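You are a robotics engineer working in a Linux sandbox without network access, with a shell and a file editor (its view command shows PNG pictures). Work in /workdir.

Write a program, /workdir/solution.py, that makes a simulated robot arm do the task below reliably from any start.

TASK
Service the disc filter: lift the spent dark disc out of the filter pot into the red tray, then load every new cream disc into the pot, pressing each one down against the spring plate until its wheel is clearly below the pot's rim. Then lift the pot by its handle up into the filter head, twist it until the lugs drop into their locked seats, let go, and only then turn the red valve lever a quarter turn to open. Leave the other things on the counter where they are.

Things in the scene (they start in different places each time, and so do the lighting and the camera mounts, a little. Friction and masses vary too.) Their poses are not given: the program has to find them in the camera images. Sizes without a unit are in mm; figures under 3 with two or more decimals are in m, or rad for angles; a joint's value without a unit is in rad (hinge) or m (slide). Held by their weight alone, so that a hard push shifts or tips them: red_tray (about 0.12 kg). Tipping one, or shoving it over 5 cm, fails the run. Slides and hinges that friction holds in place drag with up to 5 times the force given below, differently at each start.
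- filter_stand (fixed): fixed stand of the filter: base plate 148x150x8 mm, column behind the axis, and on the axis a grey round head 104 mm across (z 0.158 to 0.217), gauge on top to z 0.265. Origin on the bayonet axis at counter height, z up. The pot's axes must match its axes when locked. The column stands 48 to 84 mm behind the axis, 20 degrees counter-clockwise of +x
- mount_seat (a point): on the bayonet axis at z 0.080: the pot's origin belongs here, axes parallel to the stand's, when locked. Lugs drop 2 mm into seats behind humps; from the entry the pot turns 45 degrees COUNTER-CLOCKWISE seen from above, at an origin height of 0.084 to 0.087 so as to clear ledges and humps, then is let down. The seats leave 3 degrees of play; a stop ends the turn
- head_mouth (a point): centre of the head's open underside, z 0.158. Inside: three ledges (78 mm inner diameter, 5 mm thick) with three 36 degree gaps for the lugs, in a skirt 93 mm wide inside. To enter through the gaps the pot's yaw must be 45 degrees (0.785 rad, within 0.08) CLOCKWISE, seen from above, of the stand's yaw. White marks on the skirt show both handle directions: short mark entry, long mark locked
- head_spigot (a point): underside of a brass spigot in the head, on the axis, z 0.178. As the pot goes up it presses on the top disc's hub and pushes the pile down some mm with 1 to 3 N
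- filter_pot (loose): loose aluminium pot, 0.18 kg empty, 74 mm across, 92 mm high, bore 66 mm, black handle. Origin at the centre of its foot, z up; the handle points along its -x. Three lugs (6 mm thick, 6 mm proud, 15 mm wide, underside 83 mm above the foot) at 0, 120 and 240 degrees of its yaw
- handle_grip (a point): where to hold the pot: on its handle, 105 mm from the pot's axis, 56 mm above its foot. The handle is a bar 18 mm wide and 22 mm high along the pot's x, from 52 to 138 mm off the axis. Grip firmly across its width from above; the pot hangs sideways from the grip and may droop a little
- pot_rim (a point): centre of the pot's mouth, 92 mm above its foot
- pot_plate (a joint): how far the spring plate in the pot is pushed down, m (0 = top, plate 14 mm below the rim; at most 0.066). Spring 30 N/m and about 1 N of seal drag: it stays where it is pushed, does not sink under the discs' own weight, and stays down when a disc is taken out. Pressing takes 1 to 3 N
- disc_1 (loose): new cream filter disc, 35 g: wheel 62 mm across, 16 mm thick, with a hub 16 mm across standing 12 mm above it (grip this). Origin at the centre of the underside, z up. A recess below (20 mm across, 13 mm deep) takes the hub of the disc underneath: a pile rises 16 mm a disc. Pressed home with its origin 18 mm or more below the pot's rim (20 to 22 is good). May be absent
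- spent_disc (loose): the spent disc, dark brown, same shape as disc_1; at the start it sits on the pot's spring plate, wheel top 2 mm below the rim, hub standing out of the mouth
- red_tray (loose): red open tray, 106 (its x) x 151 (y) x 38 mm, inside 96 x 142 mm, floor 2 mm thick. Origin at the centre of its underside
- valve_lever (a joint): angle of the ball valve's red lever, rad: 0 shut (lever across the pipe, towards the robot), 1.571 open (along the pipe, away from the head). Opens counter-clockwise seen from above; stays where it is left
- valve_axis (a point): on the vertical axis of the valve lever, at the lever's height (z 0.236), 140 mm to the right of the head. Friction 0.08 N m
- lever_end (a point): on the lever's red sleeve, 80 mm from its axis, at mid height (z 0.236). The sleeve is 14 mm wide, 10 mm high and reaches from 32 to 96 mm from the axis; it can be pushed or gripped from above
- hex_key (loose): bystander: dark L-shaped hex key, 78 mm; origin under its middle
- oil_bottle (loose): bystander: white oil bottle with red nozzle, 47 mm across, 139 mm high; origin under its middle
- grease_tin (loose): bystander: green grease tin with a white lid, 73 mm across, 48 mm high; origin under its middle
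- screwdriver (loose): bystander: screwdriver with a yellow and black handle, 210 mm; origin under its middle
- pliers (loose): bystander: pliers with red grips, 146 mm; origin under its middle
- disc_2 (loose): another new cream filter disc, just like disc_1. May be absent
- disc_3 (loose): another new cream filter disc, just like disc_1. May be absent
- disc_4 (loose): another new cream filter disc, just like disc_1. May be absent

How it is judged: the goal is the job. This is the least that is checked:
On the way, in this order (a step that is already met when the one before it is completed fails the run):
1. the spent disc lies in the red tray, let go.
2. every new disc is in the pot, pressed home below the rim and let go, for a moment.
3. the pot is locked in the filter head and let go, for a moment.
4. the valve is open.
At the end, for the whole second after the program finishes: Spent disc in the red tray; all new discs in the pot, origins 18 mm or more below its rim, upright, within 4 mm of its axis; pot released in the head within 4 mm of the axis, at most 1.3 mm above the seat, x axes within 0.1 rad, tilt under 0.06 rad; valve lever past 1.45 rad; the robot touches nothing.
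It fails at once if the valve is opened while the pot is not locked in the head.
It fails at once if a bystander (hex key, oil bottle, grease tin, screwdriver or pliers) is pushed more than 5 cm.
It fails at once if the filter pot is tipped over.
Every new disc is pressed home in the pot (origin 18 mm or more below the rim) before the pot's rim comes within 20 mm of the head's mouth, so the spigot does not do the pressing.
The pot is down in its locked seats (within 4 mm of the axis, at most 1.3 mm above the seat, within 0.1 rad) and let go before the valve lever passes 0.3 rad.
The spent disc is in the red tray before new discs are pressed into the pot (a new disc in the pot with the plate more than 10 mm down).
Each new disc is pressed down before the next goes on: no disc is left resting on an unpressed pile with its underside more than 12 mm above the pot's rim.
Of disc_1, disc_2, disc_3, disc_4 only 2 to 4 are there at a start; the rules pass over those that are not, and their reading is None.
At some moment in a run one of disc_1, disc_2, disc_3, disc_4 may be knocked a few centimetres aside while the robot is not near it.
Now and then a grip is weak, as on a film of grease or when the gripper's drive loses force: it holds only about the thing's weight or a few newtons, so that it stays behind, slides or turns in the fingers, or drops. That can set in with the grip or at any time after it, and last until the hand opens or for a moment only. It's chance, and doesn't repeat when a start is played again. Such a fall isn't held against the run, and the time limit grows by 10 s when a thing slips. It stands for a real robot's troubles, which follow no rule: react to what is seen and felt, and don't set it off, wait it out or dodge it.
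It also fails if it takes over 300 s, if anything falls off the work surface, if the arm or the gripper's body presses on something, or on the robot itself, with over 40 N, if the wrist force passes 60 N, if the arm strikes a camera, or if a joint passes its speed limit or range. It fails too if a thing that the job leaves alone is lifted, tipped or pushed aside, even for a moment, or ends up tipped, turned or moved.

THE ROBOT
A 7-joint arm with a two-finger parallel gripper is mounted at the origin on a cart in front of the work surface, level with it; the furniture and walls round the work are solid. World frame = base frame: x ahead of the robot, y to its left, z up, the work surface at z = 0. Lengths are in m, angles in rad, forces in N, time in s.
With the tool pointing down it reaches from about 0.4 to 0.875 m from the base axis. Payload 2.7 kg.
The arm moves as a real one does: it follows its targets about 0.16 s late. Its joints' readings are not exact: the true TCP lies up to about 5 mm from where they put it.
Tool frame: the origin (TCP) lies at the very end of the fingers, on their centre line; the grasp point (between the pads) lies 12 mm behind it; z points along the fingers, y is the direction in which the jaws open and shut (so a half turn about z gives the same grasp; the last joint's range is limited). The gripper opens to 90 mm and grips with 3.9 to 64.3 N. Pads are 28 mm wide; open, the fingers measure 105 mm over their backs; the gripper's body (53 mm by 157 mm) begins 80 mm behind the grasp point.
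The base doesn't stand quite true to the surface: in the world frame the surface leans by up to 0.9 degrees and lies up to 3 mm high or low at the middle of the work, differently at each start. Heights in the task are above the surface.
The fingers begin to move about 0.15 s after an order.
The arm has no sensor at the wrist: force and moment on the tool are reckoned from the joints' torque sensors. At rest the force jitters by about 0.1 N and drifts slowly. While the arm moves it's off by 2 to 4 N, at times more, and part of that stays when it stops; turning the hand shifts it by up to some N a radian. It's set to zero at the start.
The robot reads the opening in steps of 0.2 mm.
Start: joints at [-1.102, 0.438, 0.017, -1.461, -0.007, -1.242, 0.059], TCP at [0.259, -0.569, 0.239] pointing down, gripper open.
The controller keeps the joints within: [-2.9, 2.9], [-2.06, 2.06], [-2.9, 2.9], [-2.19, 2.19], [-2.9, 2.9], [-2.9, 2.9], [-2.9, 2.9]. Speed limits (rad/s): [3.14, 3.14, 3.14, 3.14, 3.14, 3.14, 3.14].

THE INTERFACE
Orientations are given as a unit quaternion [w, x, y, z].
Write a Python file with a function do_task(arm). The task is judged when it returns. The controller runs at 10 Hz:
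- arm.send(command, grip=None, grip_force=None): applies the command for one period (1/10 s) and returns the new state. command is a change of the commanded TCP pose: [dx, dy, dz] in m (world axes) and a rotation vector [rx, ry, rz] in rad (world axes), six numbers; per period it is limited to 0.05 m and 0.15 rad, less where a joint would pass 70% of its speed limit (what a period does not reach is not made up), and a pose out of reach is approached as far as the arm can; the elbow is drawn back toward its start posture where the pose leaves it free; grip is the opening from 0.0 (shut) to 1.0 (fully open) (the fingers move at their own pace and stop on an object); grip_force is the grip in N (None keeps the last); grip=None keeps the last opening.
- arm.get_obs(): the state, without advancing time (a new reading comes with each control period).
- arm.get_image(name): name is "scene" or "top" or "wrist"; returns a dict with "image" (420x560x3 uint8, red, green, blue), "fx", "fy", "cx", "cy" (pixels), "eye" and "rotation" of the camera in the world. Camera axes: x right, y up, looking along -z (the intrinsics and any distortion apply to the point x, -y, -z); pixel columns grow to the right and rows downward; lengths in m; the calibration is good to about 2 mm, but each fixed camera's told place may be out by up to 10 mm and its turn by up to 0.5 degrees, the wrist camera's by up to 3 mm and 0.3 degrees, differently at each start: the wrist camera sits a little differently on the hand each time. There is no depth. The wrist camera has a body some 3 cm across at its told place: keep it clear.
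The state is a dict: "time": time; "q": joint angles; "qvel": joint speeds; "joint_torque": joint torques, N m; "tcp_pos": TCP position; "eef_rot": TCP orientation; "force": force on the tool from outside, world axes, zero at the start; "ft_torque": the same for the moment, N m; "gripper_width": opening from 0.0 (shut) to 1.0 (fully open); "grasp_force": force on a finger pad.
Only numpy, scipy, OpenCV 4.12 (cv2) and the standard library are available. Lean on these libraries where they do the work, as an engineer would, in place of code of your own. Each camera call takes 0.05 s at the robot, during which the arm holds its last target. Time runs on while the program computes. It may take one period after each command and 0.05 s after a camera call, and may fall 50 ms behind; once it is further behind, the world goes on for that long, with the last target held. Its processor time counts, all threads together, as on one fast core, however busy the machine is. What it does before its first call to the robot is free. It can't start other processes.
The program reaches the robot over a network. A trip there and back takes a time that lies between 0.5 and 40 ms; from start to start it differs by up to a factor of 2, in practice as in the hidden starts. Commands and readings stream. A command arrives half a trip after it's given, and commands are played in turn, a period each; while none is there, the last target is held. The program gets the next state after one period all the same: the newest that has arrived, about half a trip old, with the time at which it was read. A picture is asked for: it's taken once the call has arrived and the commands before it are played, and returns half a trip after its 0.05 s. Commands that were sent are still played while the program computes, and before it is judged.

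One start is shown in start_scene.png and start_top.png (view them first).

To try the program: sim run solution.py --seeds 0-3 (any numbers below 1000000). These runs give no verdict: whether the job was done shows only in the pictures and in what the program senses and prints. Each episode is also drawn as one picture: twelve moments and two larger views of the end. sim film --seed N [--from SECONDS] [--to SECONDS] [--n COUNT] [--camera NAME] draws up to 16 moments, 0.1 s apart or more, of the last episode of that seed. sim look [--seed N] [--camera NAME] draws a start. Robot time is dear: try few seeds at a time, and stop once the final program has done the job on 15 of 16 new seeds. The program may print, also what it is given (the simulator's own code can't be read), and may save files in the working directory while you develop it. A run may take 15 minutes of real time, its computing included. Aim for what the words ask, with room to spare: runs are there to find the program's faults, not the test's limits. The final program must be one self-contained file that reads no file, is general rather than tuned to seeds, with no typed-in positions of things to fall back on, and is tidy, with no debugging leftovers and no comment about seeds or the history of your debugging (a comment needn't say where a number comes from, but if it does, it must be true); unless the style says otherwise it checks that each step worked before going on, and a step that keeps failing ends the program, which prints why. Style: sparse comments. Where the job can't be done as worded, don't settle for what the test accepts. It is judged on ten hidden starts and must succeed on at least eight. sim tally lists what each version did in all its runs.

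View /workdir/start_scene.png

View /workdir/start_top.png

```bash
cd /workdir; ls -la; sim --help; sim run --help; sim look --help; sim film --help; nproc; python3 -V
```

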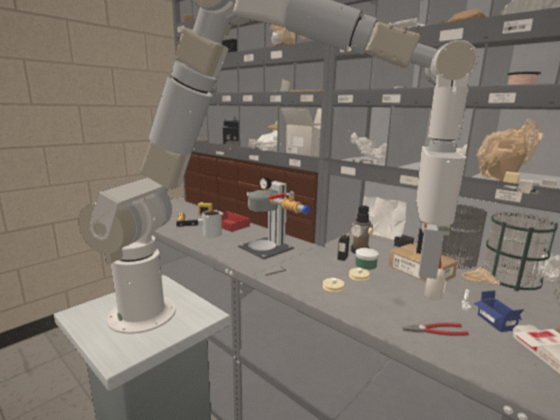

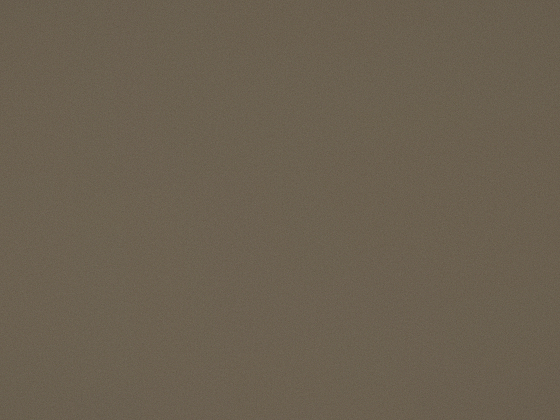

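```text
total 696
drwxr-xr-x  3 agent agent   4096 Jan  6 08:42 .
drwxr-xr-x 23 root  root    4096 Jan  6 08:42 ..
drwxr-xr-x  2 agent agent   4096 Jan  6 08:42 pics
-rw-r--r--  1 agent agent 333487 Jan  1  1970 start_scene.png
-rw-r--r--  1 agent agent 360456 Jan  1  1970 start_top.png
usage: sim [-h] {run,look,film,tally} ...

positional arguments:
  {run,look,film,tally}

options:
  -h, --help            show this help message and exit
usage: sim run [-h] [--seeds SEEDS] [--film] program

positional arguments:
  program

options:
  -h, --help     show this help message and exit
  --seeds SEEDS
  --film
usage: sim look [-h] [--seed SEED] [--camera CAMERA]

options:
  -h, --help       show this help message and exit
  --seed SEED
  --camera CAMERA
usage: sim film [-h] [--seed SEED] [--from START] [--to STOP] [--n N]
                [--camera CAMERA]

options:
  -h, --help       show this help message and exit
  --seed SEED
  --from START
  --to STOP
  --n N
  --camera CAMERA
4
Python 3.13.15
```

```bash
cd /workdir; for s in 0 1 2 3; do for c in scene top wrist; do sim look --seed $s --camera $c; done; done; ls pics; sim tally
```

```text
picture: /workdir/pics/look_1.png
picture: /workdir/pics/look_2.png
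picture: /workdir/pics/look_3.png
picture: /workdir/pics/look_4.png
picture: /workdir/pics/look_5.png
picture: /workdir/pics/look_6.png
picture: /workdir/pics/look_7.png
picture: /workdir/pics/look_8.png
picture: /workdir/pics/look_9.png
picture: /workdir/pics/look_10.png
picture: /workdir/pics/look_11.png
picture: /workdir/pics/look_12.png
look_1.png
look_10.png
look_11.png
look_12.png
look_2.png
look_3.png
look_4.png
look_5.png
look_6.png
look_7.png
look_8.png
look_9.png
no runs yet
```

```bash
cd /workdir; python3 -c "
import cv2,numpy as np
ims=[cv2.imread(f'pics/look_{i}.png') for i in range(1,13)]
print([i.shape for i in ims])
cv2.imwrite('m.png',np.vstack([np.hstack(ims[3*k:3*k+3]) for k in range(4)]))"
```

View /workdir/m.png

```text
[(420, 560, 3), (420, 560, 3), (420, 560, 3), (420, 560, 3), (420, 560, 3), (420, 560, 3), (420, 560, 3), (420, 560, 3), (420, 560, 3), (420, 560, 3), (420, 560, 3), (420, 560, 3)]
```

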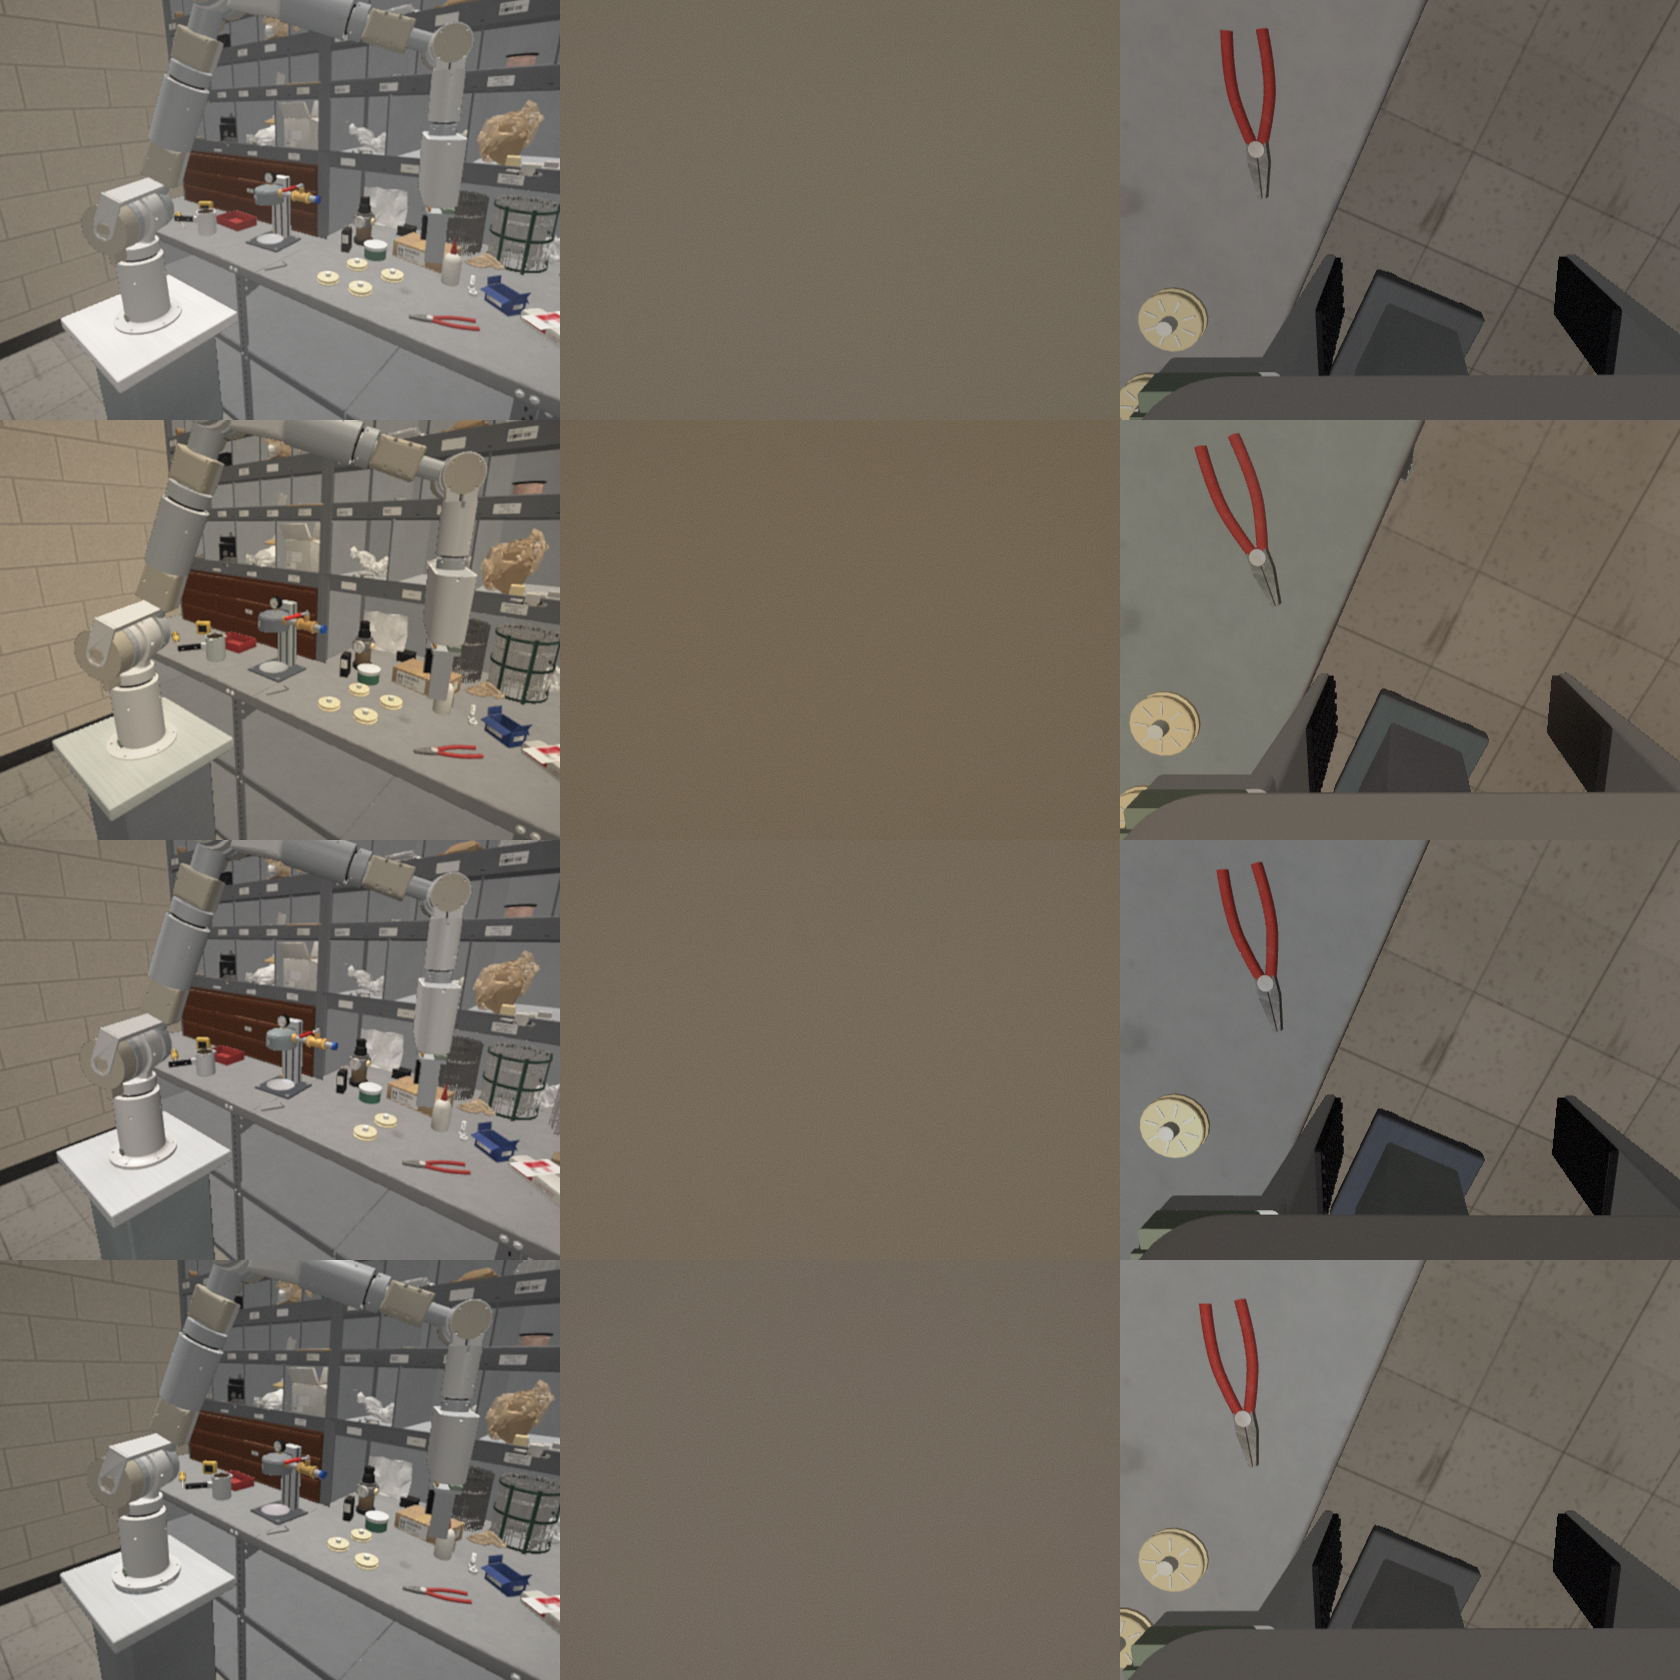

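```bash
cd /workdir; mkdir -p dev; cat > dev/p0.py <<'E'
import numpy as np, pickle
np.set_printoptions(precision=4,suppress=True)
def do_task(arm):
    o=arm.get_obs(); print(o)
    d={}
    for n in ("scene","top","wrist"):
        im=arm.get_image(n); d[n]=im
        print(n,{k:v for k,v in im.items() if k!='image'})
    pickle.dump((o,d),open('/workdir/dev/p0.pkl','wb'))
E
time sim run dev/p0.py --seeds 0; ls dev
```

```text
seed 0: ran (1.54 s)
  peaks (forces smoothed over 0.04 s; joint_speed as a share of its limit): {'wrist_N': 0.02, 'joint_speed': 0.0}
  printed:
    {'time': 0.0, 'q': array([-1.1019,  0.4393,  0.0166, -1.4622, -0.0073, -1.2418,  0.0585]), 'qvel': array([-0.0023, -0.001 , -0.0023,  0.0002,  0.0011,  0.0024,  0.0002]), 'joint_torque': array([ -0.1411, -28.4545,  -1.0947,  15.3937,  -0.5494,   0.0106,
             0.0093]), 'tcp_pos': array([ 0.2592, -0.5683,  0.2376]), 'eef_rot': array([-0.0005,  0.8411, -0.5409, -0.0007]), 'force': array([0., 0., 0.]), 'ft_torque': array([-0.0015, -0.001 , -0.0023]), 'grasp_force': 0.0, 'gripper_width': 0.9991071428571429}
    scene {'fx': 348.932878501229, 'fy': 348.932878501229, 'cx': 280.6834181831761, 'cy': 211.8774878227459, 'eye': array([-0.3336, -0.7619,  0.4956]), 'rotation': array([ 0.7283,  0.5481, -0.2291, -0.3415])}
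    top {'fx': 528.3707836268878, 'fy': 528.3707836268878, 'cx': 277.27936089207515, 'cy': 200.9102050887424, 'eye': array([-0.7287,  0.2711,  1.7504]), 'rotation': array([-0.5892, -0.2063,  0.2551,  0.7384])}
    wrist {'fx': 455.50387146441875, 'fy': 455.50387146441875, 'cx': 278.4045439442902, 'cy': 214.86458707592843, 'eye': array([ 0.3102, -0.6286,  0.4172]), 'rotation': array([-0.2106,  0.0275, -0.1255,  0.9691])}
1 run
p0.pkl
p0.py

real	0m3.290s
user	0m0.024s
sys	0m0.004s
```

```bash
cd /workdir; cat > dev/a0.py <<'E'
import numpy as np,pickle,cv2
from scipy.spatial.transform import Rotation as R
np.set_printoptions(precision=4,suppress=True)
o,d=pickle.load(open('dev/p0.pkl','rb'))
Q=lambda q:R.from_quat(q,scalar_first=True).as_matrix()
Rt=Q(o['eef_rot']);print(Rt)
w=d['wrist'];print(Rt.T@(w['eye']-o['tcp_pos']));print(Rt.T@Q(w['rotation']))
print(Q(d['top']['rotation']))
s=d['scene'];Rs=Q(s['rotation'])
def bp(u,v,z):
    r=Rs@np.array([(u-s['cx'])/s['fx'],-(v-s['cy'])/s['fy'],-1]);return s['eye']+r*(z-s['eye'][2])/r[2]
for n,a in dict(pot=(207,233,0),tray=(236,222,0.01),stand=(271,240,0.008),head=(266,195,.19),d1=(328,277,.01),d2=(357,263,.01),d3=(360,287,.01),d4=(392,274,.01),tin=(375,257,0),bot=(452,282,0),hex=(275,265,0),pl=(440,320,0)).items(): print(n,bp(*a))
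cv2.imwrite('m.png',cv2.resize(s['image'][150:340,140:500,::-1],None,fx=4,fy=4,interpolation=cv2.INTER_CUBIC))
E
python3 dev/a0.py
```

View /workdir/m.png

```text
[[ 0.4148 -0.9099 -0.0006]
 [-0.9099 -0.4148  0.0016]
 [-0.0017 -0.0001 -1.    ]]
[ 0.0758 -0.0215 -0.1797]
[[ 0.0003  0.9674  0.2532]
 [ 1.     -0.0001 -0.0006]
 [-0.0005  0.2532 -0.9674]]
[[-0.2206  0.7649 -0.6052]
 [-0.9754 -0.1756  0.1336]
 [-0.004   0.6197  0.7848]]
pot [0.4651 0.3784 0.    ]
tray [0.6113 0.3622 0.01  ]
stand [0.5492 0.0939 0.008 ]
head [0.5253 0.0838 0.19  ]
d1 [ 0.4304 -0.2442  0.01  ]
d2 [ 0.5618 -0.2642  0.01  ]
d3 [ 0.4349 -0.3458  0.01  ]
d4 [ 0.5573 -0.3816  0.01  ]
tin [ 0.6551 -0.2784  0.    ]
bot [ 0.6296 -0.5258  0.    ]
hex [ 0.4115 -0.0517  0.    ]
pl [ 0.4269 -0.5593 -0.    ]
```

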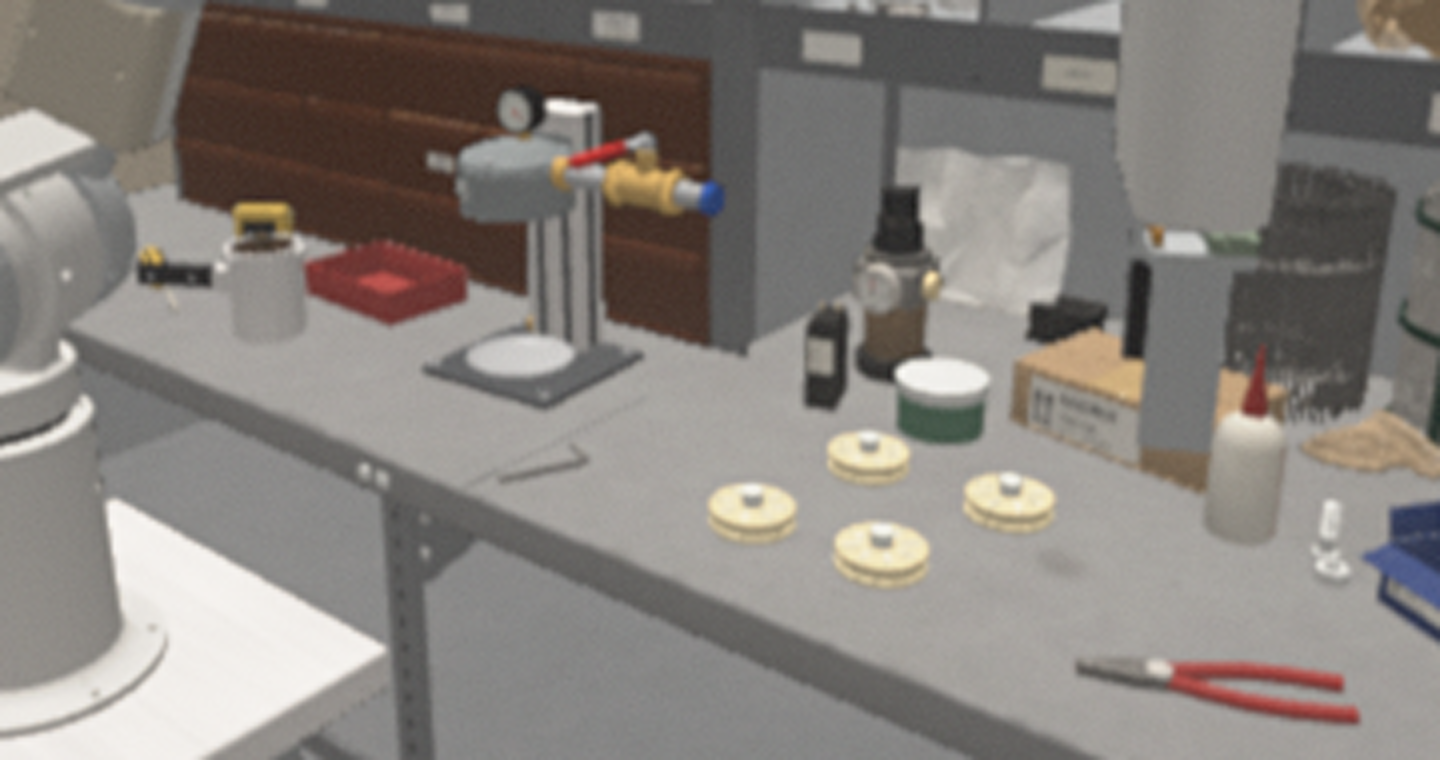

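```bash
cd /workdir; cat > dev/lib.py <<'E'
import numpy as np, pickle
from scipy.spatial.transform import Rotation as Rot
np.set_printoptions(precision=4,suppress=True,linewidth=160)
def Q(q): return Rot.from_quat(q,scalar_first=True).as_matrix()
def tool(yaw,tilt=0.):
    return (Rot.from_euler('z',yaw)*Rot.from_euler('y',-tilt)).as_matrix()@np.diag([1.,-1,-1])
class Rb:
    def __init__(s,arm):
        s.arm=arm; s.o=arm.get_obs(); s.p=s.o['tcp_pos'].copy(); s.R=Q(s.o['eef_rot']); s.log=[]; s.ims=[]
    def step(s,p=None,R=None,**k):
        p=s.p if p is None else p; R=s.R if R is None else R
        s.o=s.arm.send(np.r_[p-s.p,Rot.from_matrix(R@s.R.T).as_rotvec()],**k); s.p=np.array(p); s.R=R
        s.log.append((s.p,s.R,s.o))
    def move(s,p,R=None,v=0.25,w=0.8):
        p=np.array(p,float);R=s.R if R is None else R
        p0,R0=s.p,s.R; rv=Rot.from_matrix(R@R0.T).as_rotvec()
        n=int(max(3,np.ceil(15*max(np.linalg.norm(p-p0)/v,np.linalg.norm(rv)/w))))
        for i in range(1,n+1):
            t=i/n;t=t*t*(3-2*t); s.step(p0+t*(p-p0),Rot.from_rotvec(rv*t).as_matrix()@R0)
    def wait(s,n,**k):
        for i in range(n): s.step(**k)
    def snap(s,n='wrist'):
        im=s.arm.get_image(n); s.ims.append((im,s.o)); return im
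E
cat > dev/p1b.py <<'E'
def do_task(arm):
    r=Rb(arm); r.snap('scene')
    r.move([0.3,-0.52,0.36])
    for y in (-0.35,-0.12,0.1,0.35):
        r.move([0.52,y,0.36],tool(0,0.25)); r.wait(8); r.snap()
        print(r.o['time'],r.o['tcp_pos']-r.p,r.o['q'],r.o['force'])
    for p,R in (([0.47,0.36,0.16],tool(0,0)),([0.47,0.36,0.16],tool(0.8,0.2)),([0.47,0.3,0.3],tool(0,0.2)),([0.47,0.08,0.3],tool(0,0.3)),([0.45,0.08,0.3],tool(0,0.5))):
        r.move(p,R); r.wait(8); r.snap()
        print(r.o['time'],r.o['tcp_pos']-r.p,r.o['q'],r.o['force'])
    pickle.dump((r.log,r.ims),open('/workdir/dev/p1.pkl','wb'))
E
cat dev/lib.py dev/p1b.py > dev/p1.py; time sim run dev/p1.py --seeds 0
python3 -c "
import cv2,pickle,numpy as np
l,ims=pickle.load(open('dev/p1.pkl','rb'))
ims=[i[0]['image'][:,:,::-1] for i in ims[1:]]
cv2.imwrite('m.png',np.vstack([np.hstack(ims[3*k:3*k+3]) for k in range(3)]))"
```

View /workdir/m.png

```text
seed 0: ran (22.93 s)
  peaks (forces smoothed over 0.04 s; joint_speed as a share of its limit): {'wrist_N': 0.92, 'joint_speed': 0.26}
  printed:
    3.9667 [ 0.0004 -0.0004  0.0009] [-0.7577  0.2371  0.1797 -1.4606  0.1021 -1.2381 -0.6108] [-8.0242 -1.8313 -2.7151]
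    6.25 [-0.0013 -0.      0.0008] [-0.326   0.0281  0.1353 -1.7129  0.0472 -1.1541 -0.2043] [-5.8962 -2.1459 -3.0512]
    8.5333 [ 0.0002 -0.0003  0.0009] [ 0.1306  0.0157  0.1712 -1.7389 -0.0842 -1.1475  0.3271] [-7.2108 -2.3304 -0.7814]
    10.9167 [ 0.0001 -0.0009  0.001 ] [ 0.5889  0.2359  0.181  -1.4949 -0.2286 -1.239   0.817 ] [-6.7905 -1.4201 -1.021 ]
    13.1 [-0.0015 -0.0017 -0.0005] [ 0.6477  0.4312  0.0832 -1.6704 -0.0416 -1.044   0.7442] [-5.1289 -1.8233 -0.1928]
    15.5833 [-0.0011 -0.0015  0.0004] [ 0.6189  0.3228  0.0968 -1.8474 -0.0175 -0.7733 -0.0809] [-8.0407 -8.0236 -2.1047]
    17.9667 [ 0.0001 -0.0008  0.0011] [ 0.7995  0.1903 -0.1131 -1.6866 -0.1196 -1.1124  0.7356] [-8.0983 -3.1187 -3.7244]
    20.25 [ 0.0001 -0.0009  0.0009] [ 0.564  -0.0317 -0.2546 -1.9407 -0.1217 -0.947   0.3661] [-6.458  -1.0573 -1.7765]
    21.5333 [ 0.0002 -0.0003  0.0008] [ 0.5917 -0.1955 -0.1834 -2.1576 -0.339  -0.7365  0.6052] [-6.6531 -1.0342 -2.6044]
seed 0 drawn, picture: /workdir/pics/film_2_0.png
1 run

real	0m25.351s
user	0m0.020s
sys	0m0.012s
```

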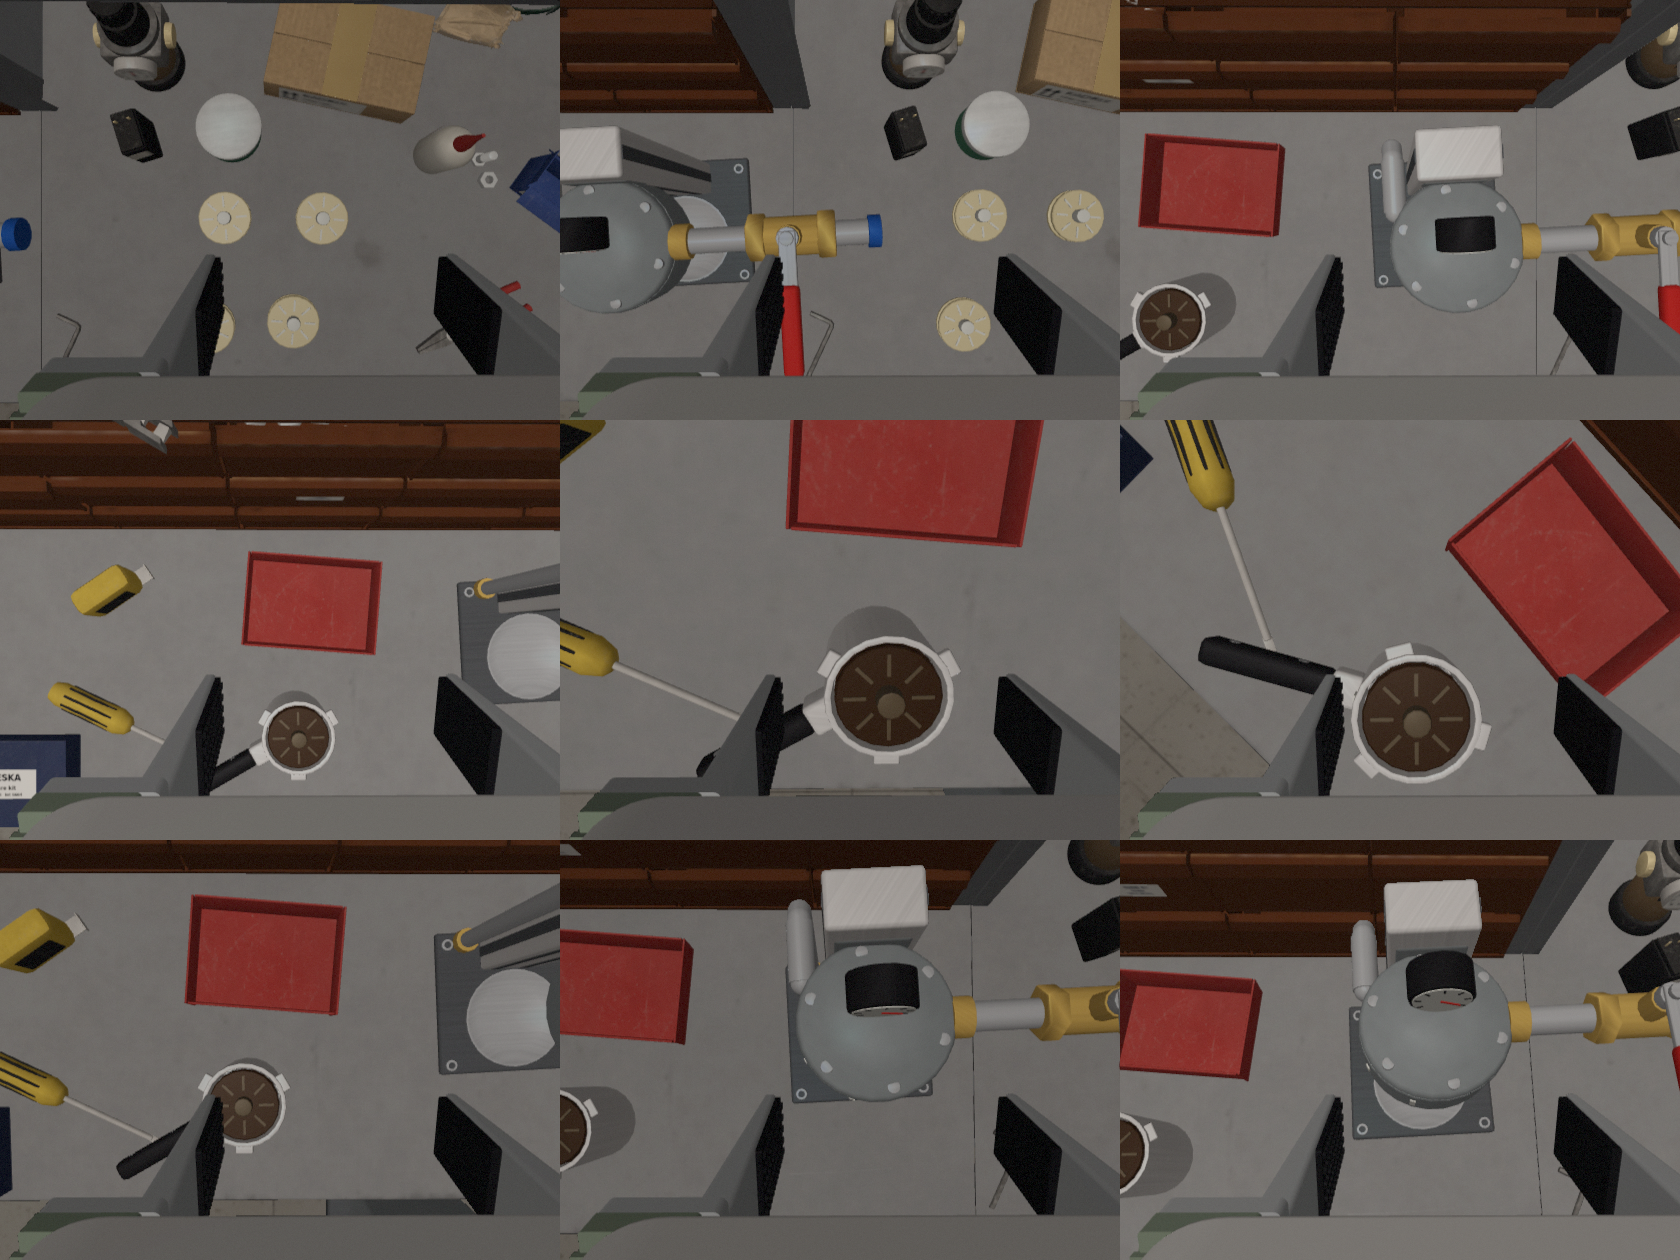

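```bash
cd /workdir; cat > dev/a1.py <<'E'
import sys;sys.path.insert(0,'dev')
from lib import *
import cv2
from scipy.optimize import least_squares
l,ims=pickle.load(open('dev/p1.pkl','rb'))
for im,o in ims[1:]:
    Rt=Q(o['eef_rot']);print(Rt.T@(im['eye']-o['tcp_pos']),Rot.from_matrix(Rt.T@Q(im['rotation'])).as_rotvec())
def fk(q,L,sg):
    R=np.eye(3);p=np.zeros(3)
    for i,(ax,d) in enumerate(zip('zyzyzyz',[L[0],0,L[1],0,L[2],0,L[3]])):
        R=R@Rot.from_euler(ax,q[i]*sg[i]).as_matrix(); p=p+R@[0,0,d]
        if i==2: p=p+R@[L[4],0,0]
        if i==3: p=p+R@[L[5],0,0]
    return p,R
sg=[1,1,1,-1,1,-1,1]
S=l[::4]
f=lambda L:np.concatenate([fk(o['q'],L,sg)[0]-o['tcp_pos'] for _,_,o in S])
r=least_squares(f,[.3,.45,.45,.4,0,0]);print(r.x,np.abs(r.fun).max())
print(fk(l[0][2]['q'],r.x,sg)[1].T@Q(l[0][2]['eef_rot']))
for p,R,o in l[30:90]: print(round(o['time'],2),p,(o['tcp_pos']-p)*1e3,Rot.from_matrix(Q(o['eef_rot'])@R.T).as_rotvec()*1e3,o['force'],o['ft_torque'])
a=ims[6][0]['image'][200:400,50:400,::-1];b=ims[9][0]['image'][20:320,180:560,::-1]
cv2.imwrite('m.png',cv2.resize(a,None,fx=4,fy=4,interpolation=cv2.INTER_CUBIC))
cv2.imwrite('m2.png',cv2.resize(b,None,fx=4,fy=4,interpolation=cv2.INTER_CUBIC))
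E
python3 dev/a1.py
```

View /workdir/m.png

View /workdir/m2.png

```text
[ 0.0758 -0.0214 -0.1798] [2.085  2.0846 0.2676]
[ 0.076  -0.0214 -0.1797] [2.085  2.0848 0.2676]
[ 0.0758 -0.0214 -0.1798] [2.0849 2.0847 0.2677]
[ 0.0757 -0.0215 -0.1797] [2.0849 2.0845 0.2679]
[ 0.0757 -0.0214 -0.1796] [2.0848 2.0844 0.2677]
[ 0.0756 -0.0215 -0.1798] [2.0851 2.0844 0.2677]
[ 0.0759 -0.0212 -0.1798] [2.0845 2.0851 0.2677]
[ 0.0757 -0.0215 -0.1798] [2.0852 2.0845 0.2677]
[ 0.0757 -0.0215 -0.1797] [2.0851 2.0845 0.2677]
[ 0.2975  0.613   0.4289  0.46   -0.0246  0.031 ] 0.04341327588993282
[[-1. -0. -0.]
 [ 0. -1. -0.]
 [ 0. -0.  1.]]
3.17 [ 0.52 -0.35  0.36] [-6.846  -3.353   3.5296] [ -1.1035   3.6552 -26.5009] [-5.8818 -2.7653 -2.9195] [-0.5742  1.2952  0.104 ]
3.27 [ 0.52 -0.35  0.36] [-2.7467  0.8162  2.5798] [-1.1919  0.5297 -6.759 ] [-6.8174 -2.3742 -0.5291] [-0.423   1.3736  0.1914]
3.37 [ 0.52 -0.35  0.36] [0.5007 3.9242 1.0634] [ 0.944  -0.3568  4.8767] [-7.64   -3.1429 -1.9404] [-0.6114  1.5722  0.1958]
3.47 [ 0.52 -0.35  0.36] [1.2411 3.1002 0.8336] [ 0.7784 -1.1771  5.8264] [-8.7125 -1.4849 -1.1232] [-0.3015  1.6719  0.3286]
3.57 [ 0.52 -0.35  0.36] [0.6593 1.2919 0.7795] [ 0.2491 -1.2962  3.1428] [-8.5427 -1.4298 -1.6688] [-0.2874  1.6869  0.325 ]
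3.67 [ 0.52 -0.35  0.36] [0.3736 0.3491 0.7452] [ 0.074  -1.4917  1.5056] [-7.9502 -1.8049 -2.6064] [-0.3957  1.6459  0.2758]
3.77 [ 0.52 -0.35  0.36] [ 0.324  -0.0662  0.769 ] [-0.0669 -1.7506  0.7673] [-7.8387 -1.6979 -2.8995] [-0.4029  1.6333  0.2775]
3.87 [ 0.52 -0.35  0.36] [ 0.3379 -0.2836  0.8219] [-0.23   -2.0073  0.3863] [-7.9189 -2.0358 -2.7543] [-0.439   1.6396  0.2576]
3.97 [ 0.52 -0.35  0.36] [ 0.3691 -0.4193  0.8762] [-0.395  -2.2484  0.1545] [-8.0242 -1.8313 -2.7151] [-0.4125  1.6614  0.2741]
4.15 [ 0.52   -0.3466  0.36  ] [ 0.3883 -3.937   0.9431] [-0.6706 -2.516  -0.238 ] [-7.9762 -1.4007 -2.4269] [-0.3446  1.6207  0.2867]
4.25 [ 0.52   -0.3373  0.36  ] [  0.7608 -12.4132   0.9283] [-0.653  -2.3808  0.7281] [-6.6823 -2.1951 -2.0615] [-0.435   1.3951  0.1883]
4.35 [ 0.52   -0.3228  0.36  ] [  2.2375 -23.2129   0.4274] [ 0.5189 -1.8354  0.1287] [-7.5807 -4.0028 -4.287 ] [-0.768   1.7098  0.1875]
4.45 [ 0.52   -0.3044  0.36  ] [  2.1463 -31.3887  -0.9239] [ 2.1346 -0.235  -0.7048] [-6.0838 -3.6499 -2.935 ] [-0.6778  1.3601  0.1012]
4.55 [ 0.52   -0.2829  0.36  ] [  1.6378 -36.7586  -0.7637] [ 3.0878 -0.3946 -0.7201] [-6.7871 -2.5535 -2.2186] [-0.5082  1.4428  0.1901]
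4.65 [ 0.52   -0.2595  0.36  ] [  1.633  -40.1885   0.2189] [ 4.1847 -2.5046 -0.7312] [-7.1198 -3.3201 -2.7485] [-0.6629  1.5454  0.1695]
4.75 [ 0.52  -0.235  0.36 ] [  1.5148 -42.5303   0.9303] [ 5.9955 -4.3897 -1.8699] [-6.381  -3.4466 -3.0003] [-0.6851  1.4247  0.1249]
4.85 [ 0.52   -0.2105  0.36  ] [  0.53   -45.0475   1.2049] [ 5.3344 -4.2098 -4.5864] [-6.5991 -3.4356 -2.4834] [-0.6358  1.4198  0.1373]
4.95 [ 0.52   -0.1871  0.36  ] [ -0.8235 -46.4549   1.2925] [ 5.0143 -3.8851 -8.9653] [-7.0045 -2.7064 -3.2466] [-0.5708  1.524   0.1798]
5.05 [ 0.52   -0.1656  0.36  ] [ -1.2305 -44.6204   1.3442] [  5.0518  -3.7878 -10.2695] [-6.0838 -2.5684 -1.8454] [-0.4889  1.2773  0.1416]
5.15 [ 0.52   -0.1472  0.36  ] [ -1.1389 -39.967    1.3748] [ 5.3764 -3.8328 -9.6553] [-8.4822 -2.8529 -1.5013] [-0.5333  1.607   0.2288]
5.25 [ 0.52   -0.1327  0.36  ] [ -1.1442 -33.522    1.3871] [ 5.5556 -3.8031 -9.0797] [-7.1942 -3.602  -2.635 ] [-0.6768  1.512   0.1428]
5.35 [ 0.52   -0.1234  0.36  ] [ -1.1936 -25.2053   1.3851] [ 5.686  -3.7627 -8.4707] [-7.1657 -1.4167 -1.2793] [-0.3498  1.4729  0.2448]
5.45 [ 0.52 -0.12  0.36] [ -1.1891 -15.0796   1.3852] [ 4.7129 -3.4904 -7.2018] [-6.9549 -2.8748 -1.4857] [-0.5661  1.4023  0.1434]
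5.55 [ 0.52 -0.12  0.36] [-0.6847 -6.0265  1.2943] [ 2.8961 -2.9943 -3.7132] [-6.5397 -1.7502 -1.8612] [-0.39    1.3809  0.2003]
5.65 [ 0.52 -0.12  0.36] [ 0.433  -0.1634  1.1359] [ 1.8506 -2.5719  2.0501] [-7.6808 -2.4461 -2.4109] [-0.5227  1.5678  0.2109]
5.75 [ 0.52 -0.12  0.36] [1.0907 3.1088 1.2056] [ 1.3424 -2.6917  6.5853] [-5.6589 -2.7471 -1.9109] [-0.5613  1.2494  0.1138]
5.85 [ 0.52 -0.12  0.36] [0.1142 2.0603 1.2271] [ 0.3154 -2.4149  4.1917] [-6.0064 -1.8233 -2.5923] [-0.4062  1.3294  0.1855]
5.95 [ 0.52 -0.12  0.36] [-0.9218  0.8825  1.2338] [-0.2102 -2.2648  1.5713] [-5.5211 -2.9754 -2.6553] [-0.5932  1.2532  0.1078]
6.05 [ 0.52 -0.12  0.36] [-1.6851  0.4674  1.2391] [-0.44   -2.1924  0.3082] [-6.2106 -2.067  -2.3484] [-0.4271  1.3411  0.1825]
6.15 [ 0.52 -0.12  0.36] [-2.0724  0.3119  0.7324] [-0.2757 -1.2307 -0.2861] [-5.8652 -1.6111 -2.9562] [-0.3756  1.3225  0.2032]
6.25 [ 0.52 -0.12  0.36] [-1.2691 -0.0019  0.8018] [-0.1706 -1.496  -0.6965] [-5.8962 -2.1459 -3.0512] [-0.4902  1.3226  0.1606]
6.43 [ 0.52   -0.1168  0.36  ] [-0.2804 -3.5936  0.8187] [-0.0941 -1.6735 -1.2265] [-5.7929 -1.9921 -2.5342] [-0.4141  1.2802  0.1714]
6.53 [ 0.52   -0.1078  0.36  ] [ -0.0577 -11.2486   0.7536] [ 0.0641 -1.535   0.4652] [-6.299  -2.8991 -2.3866] [-0.5377  1.3496  0.1482]
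6.63 [ 0.52  -0.094  0.36 ] [  0.8263 -20.7604   0.8319] [ 0.0918 -0.9603 -0.8832] [-7.2786 -2.2772 -1.8903] [-0.4268  1.456   0.2202]
6.73 [ 0.52   -0.0764  0.36  ] [  2.9589 -30.264    0.9814] [ 0.4868 -2.376  -3.6756] [-5.8875 -2.6479 -2.63  ] [-0.5151  1.369   0.1685]
6.83 [ 0.52   -0.0559  0.36  ] [  1.8146 -39.4581   0.2916] [ 0.621  -0.6138 -9.305 ] [-6.992  -3.0193 -3.6251] [-0.5913  1.5171  0.1734]
6.93 [ 0.52   -0.0334  0.36  ] [  1.6483 -44.9494   0.2804] [  0.7348  -0.483  -10.8965] [-6.5908 -2.5045 -1.7725] [-0.4598  1.3825  0.1764]
7.03 [ 0.52 -0.01  0.36] [  1.9708 -47.604    0.4176] [  0.9622  -0.6938 -10.3871] [-6.1387 -3.7168 -3.3579] [-0.6982  1.4146  0.11  ]
7.13 [0.52   0.0134 0.36  ] [  2.2151 -48.5641   0.492 ] [ 1.0868 -0.7417 -9.966 ] [-6.8194 -1.6758 -1.1394] [-0.3217  1.3548  0.2205]
7.23 [0.52   0.0359 0.36  ] [  2.4161 -47.7523   0.5366] [ 1.1854 -0.7564 -9.5628] [-5.5925 -1.4746 -3.0524] [-0.4134  1.2846  0.1686]
7.33 [0.52   0.0564 0.36  ] [  2.5816 -45.1208   0.56  ] [ 1.2552 -0.7626 -9.0896] [-7.5004 -2.9157 -2.6273] [-0.5978  1.5686  0.1864]
7.43 [0.52  0.074 0.36 ] [  2.765  -40.6436   0.817 ] [ 1.3483 -1.5926 -8.5375] [-5.6703 -3.7655 -2.7754] [-0.779   1.2831  0.0424]
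7.53 [0.52   0.0878 0.36  ] [  2.477  -34.3713   1.5414] [ 1.3454 -3.7962 -7.8732] [-5.2157 -1.2006 -1.7445] [-0.3146  1.1554  0.1606]
7.63 [0.52   0.0968 0.36  ] [  1.536  -26.3944   2.2024] [ 1.2274 -6.1301 -7.1024] [-6.6841 -0.896  -2.681 ] [-0.295   1.4383  0.2527]
7.73 [0.52 0.1  0.36] [  0.4915 -16.6637   1.7149] [ 0.9064 -6.2724 -6.2236] [-6.4429 -0.796  -3.1689] [-0.3302  1.4267  0.2375]
7.83 [0.52 0.1  0.36] [ 0.2831 -7.3857  0.9564] [ 0.7675 -5.6295 -3.3562] [-6.4092 -2.0666 -1.3632] [-0.4151  1.3118  0.175 ]
7.93 [0.52 0.1  0.36] [ 0.2216 -0.3937  1.0069] [ 0.5746 -4.5557  3.2331] [-5.6557 -1.9097 -3.0183] [-0.4821  1.3031  0.1512]
8.03 [0.52 0.1  0.36] [0.1061 2.7682 0.9835] [ 0.69   -3.5552  6.7418] [-6.856  -2.2302 -1.6063] [-0.4519  1.3903  0.1886]
8.13 [0.52 0.1  0.36] [0.1713 1.4565 0.929 ] [ 0.1417 -2.8269  3.81  ] [-6.4901 -2.0719 -1.7322] [-0.3925  1.3578  0.203 ]
8.23 [0.52 0.1  0.36] [0.2102 0.3294 0.8878] [ 0.024  -2.3663  1.4655] [-7.0476 -2.5155 -1.104 ] [-0.4606  1.4331  0.2022]
8.33 [0.52 0.1  0.36] [ 0.2088 -0.0918  0.8853] [ 0.0476 -2.1219  0.4772] [-7.2775 -2.7689 -0.628 ] [-0.437   1.427   0.2038]
8.43 [0.52 0.1  0.36] [ 0.1896 -0.242   0.8926] [ 0.0745 -1.9833  0.0194] [-7.5337 -2.6421 -0.7314] [-0.4429  1.4566  0.2105]
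8.53 [0.52 0.1  0.36] [ 0.1671 -0.3096  0.8972] [ 0.099  -1.8939 -0.281 ] [-7.2108 -2.3304 -0.7814] [-0.4277  1.4197  0.2043]
8.72 [0.52   0.1032 0.36  ] [ 0.1453 -3.5813  0.9031] [ 0.1363 -1.7992 -0.7121] [-7.2449 -2.7087 -0.7588] [-0.4538  1.4383  0.2008]
8.82 [0.52   0.1121 0.36  ] [  0.1004 -11.3327   0.8928] [-0.0499 -1.7019 -0.2945] [-7.4162 -2.2377 -1.393 ] [-0.3966  1.4598  0.2361]
8.92 [0.52  0.126 0.36 ] [  0.1872 -20.7576   0.9638] [-0.4051 -1.8623 -1.4339] [-7.026  -3.3265 -1.2461] [-0.5455  1.3997  0.1637]
9.02 [0.52   0.1439 0.36  ] [  0.3583 -30.2274   0.9924] [-0.2111 -1.8712 -4.254 ] [-8.6884 -3.7122 -2.3952] [-0.697   1.7562  0.2128]
9.12 [0.52   0.1648 0.36  ] [  0.7996 -40.1735   1.0125] [-0.699  -1.8659 -9.8806] [-7.1454 -3.8235 -1.6703] [-0.607   1.4451  0.1523]
9.22 [0.52  0.188 0.36 ] [  1.1023 -46.0627   1.0109] [ -0.7574  -1.8409 -10.9423] [-7.6004 -3.1658 -1.98  ] [-0.5248  1.5364  0.194 ]
9.32 [0.52   0.2125 0.36  ] [  1.3177 -49.4568   1.0326] [ -0.8     -1.8556 -10.346 ] [-6.591  -1.4151 -1.2514] [-0.2502  1.3426  0.2443]
```

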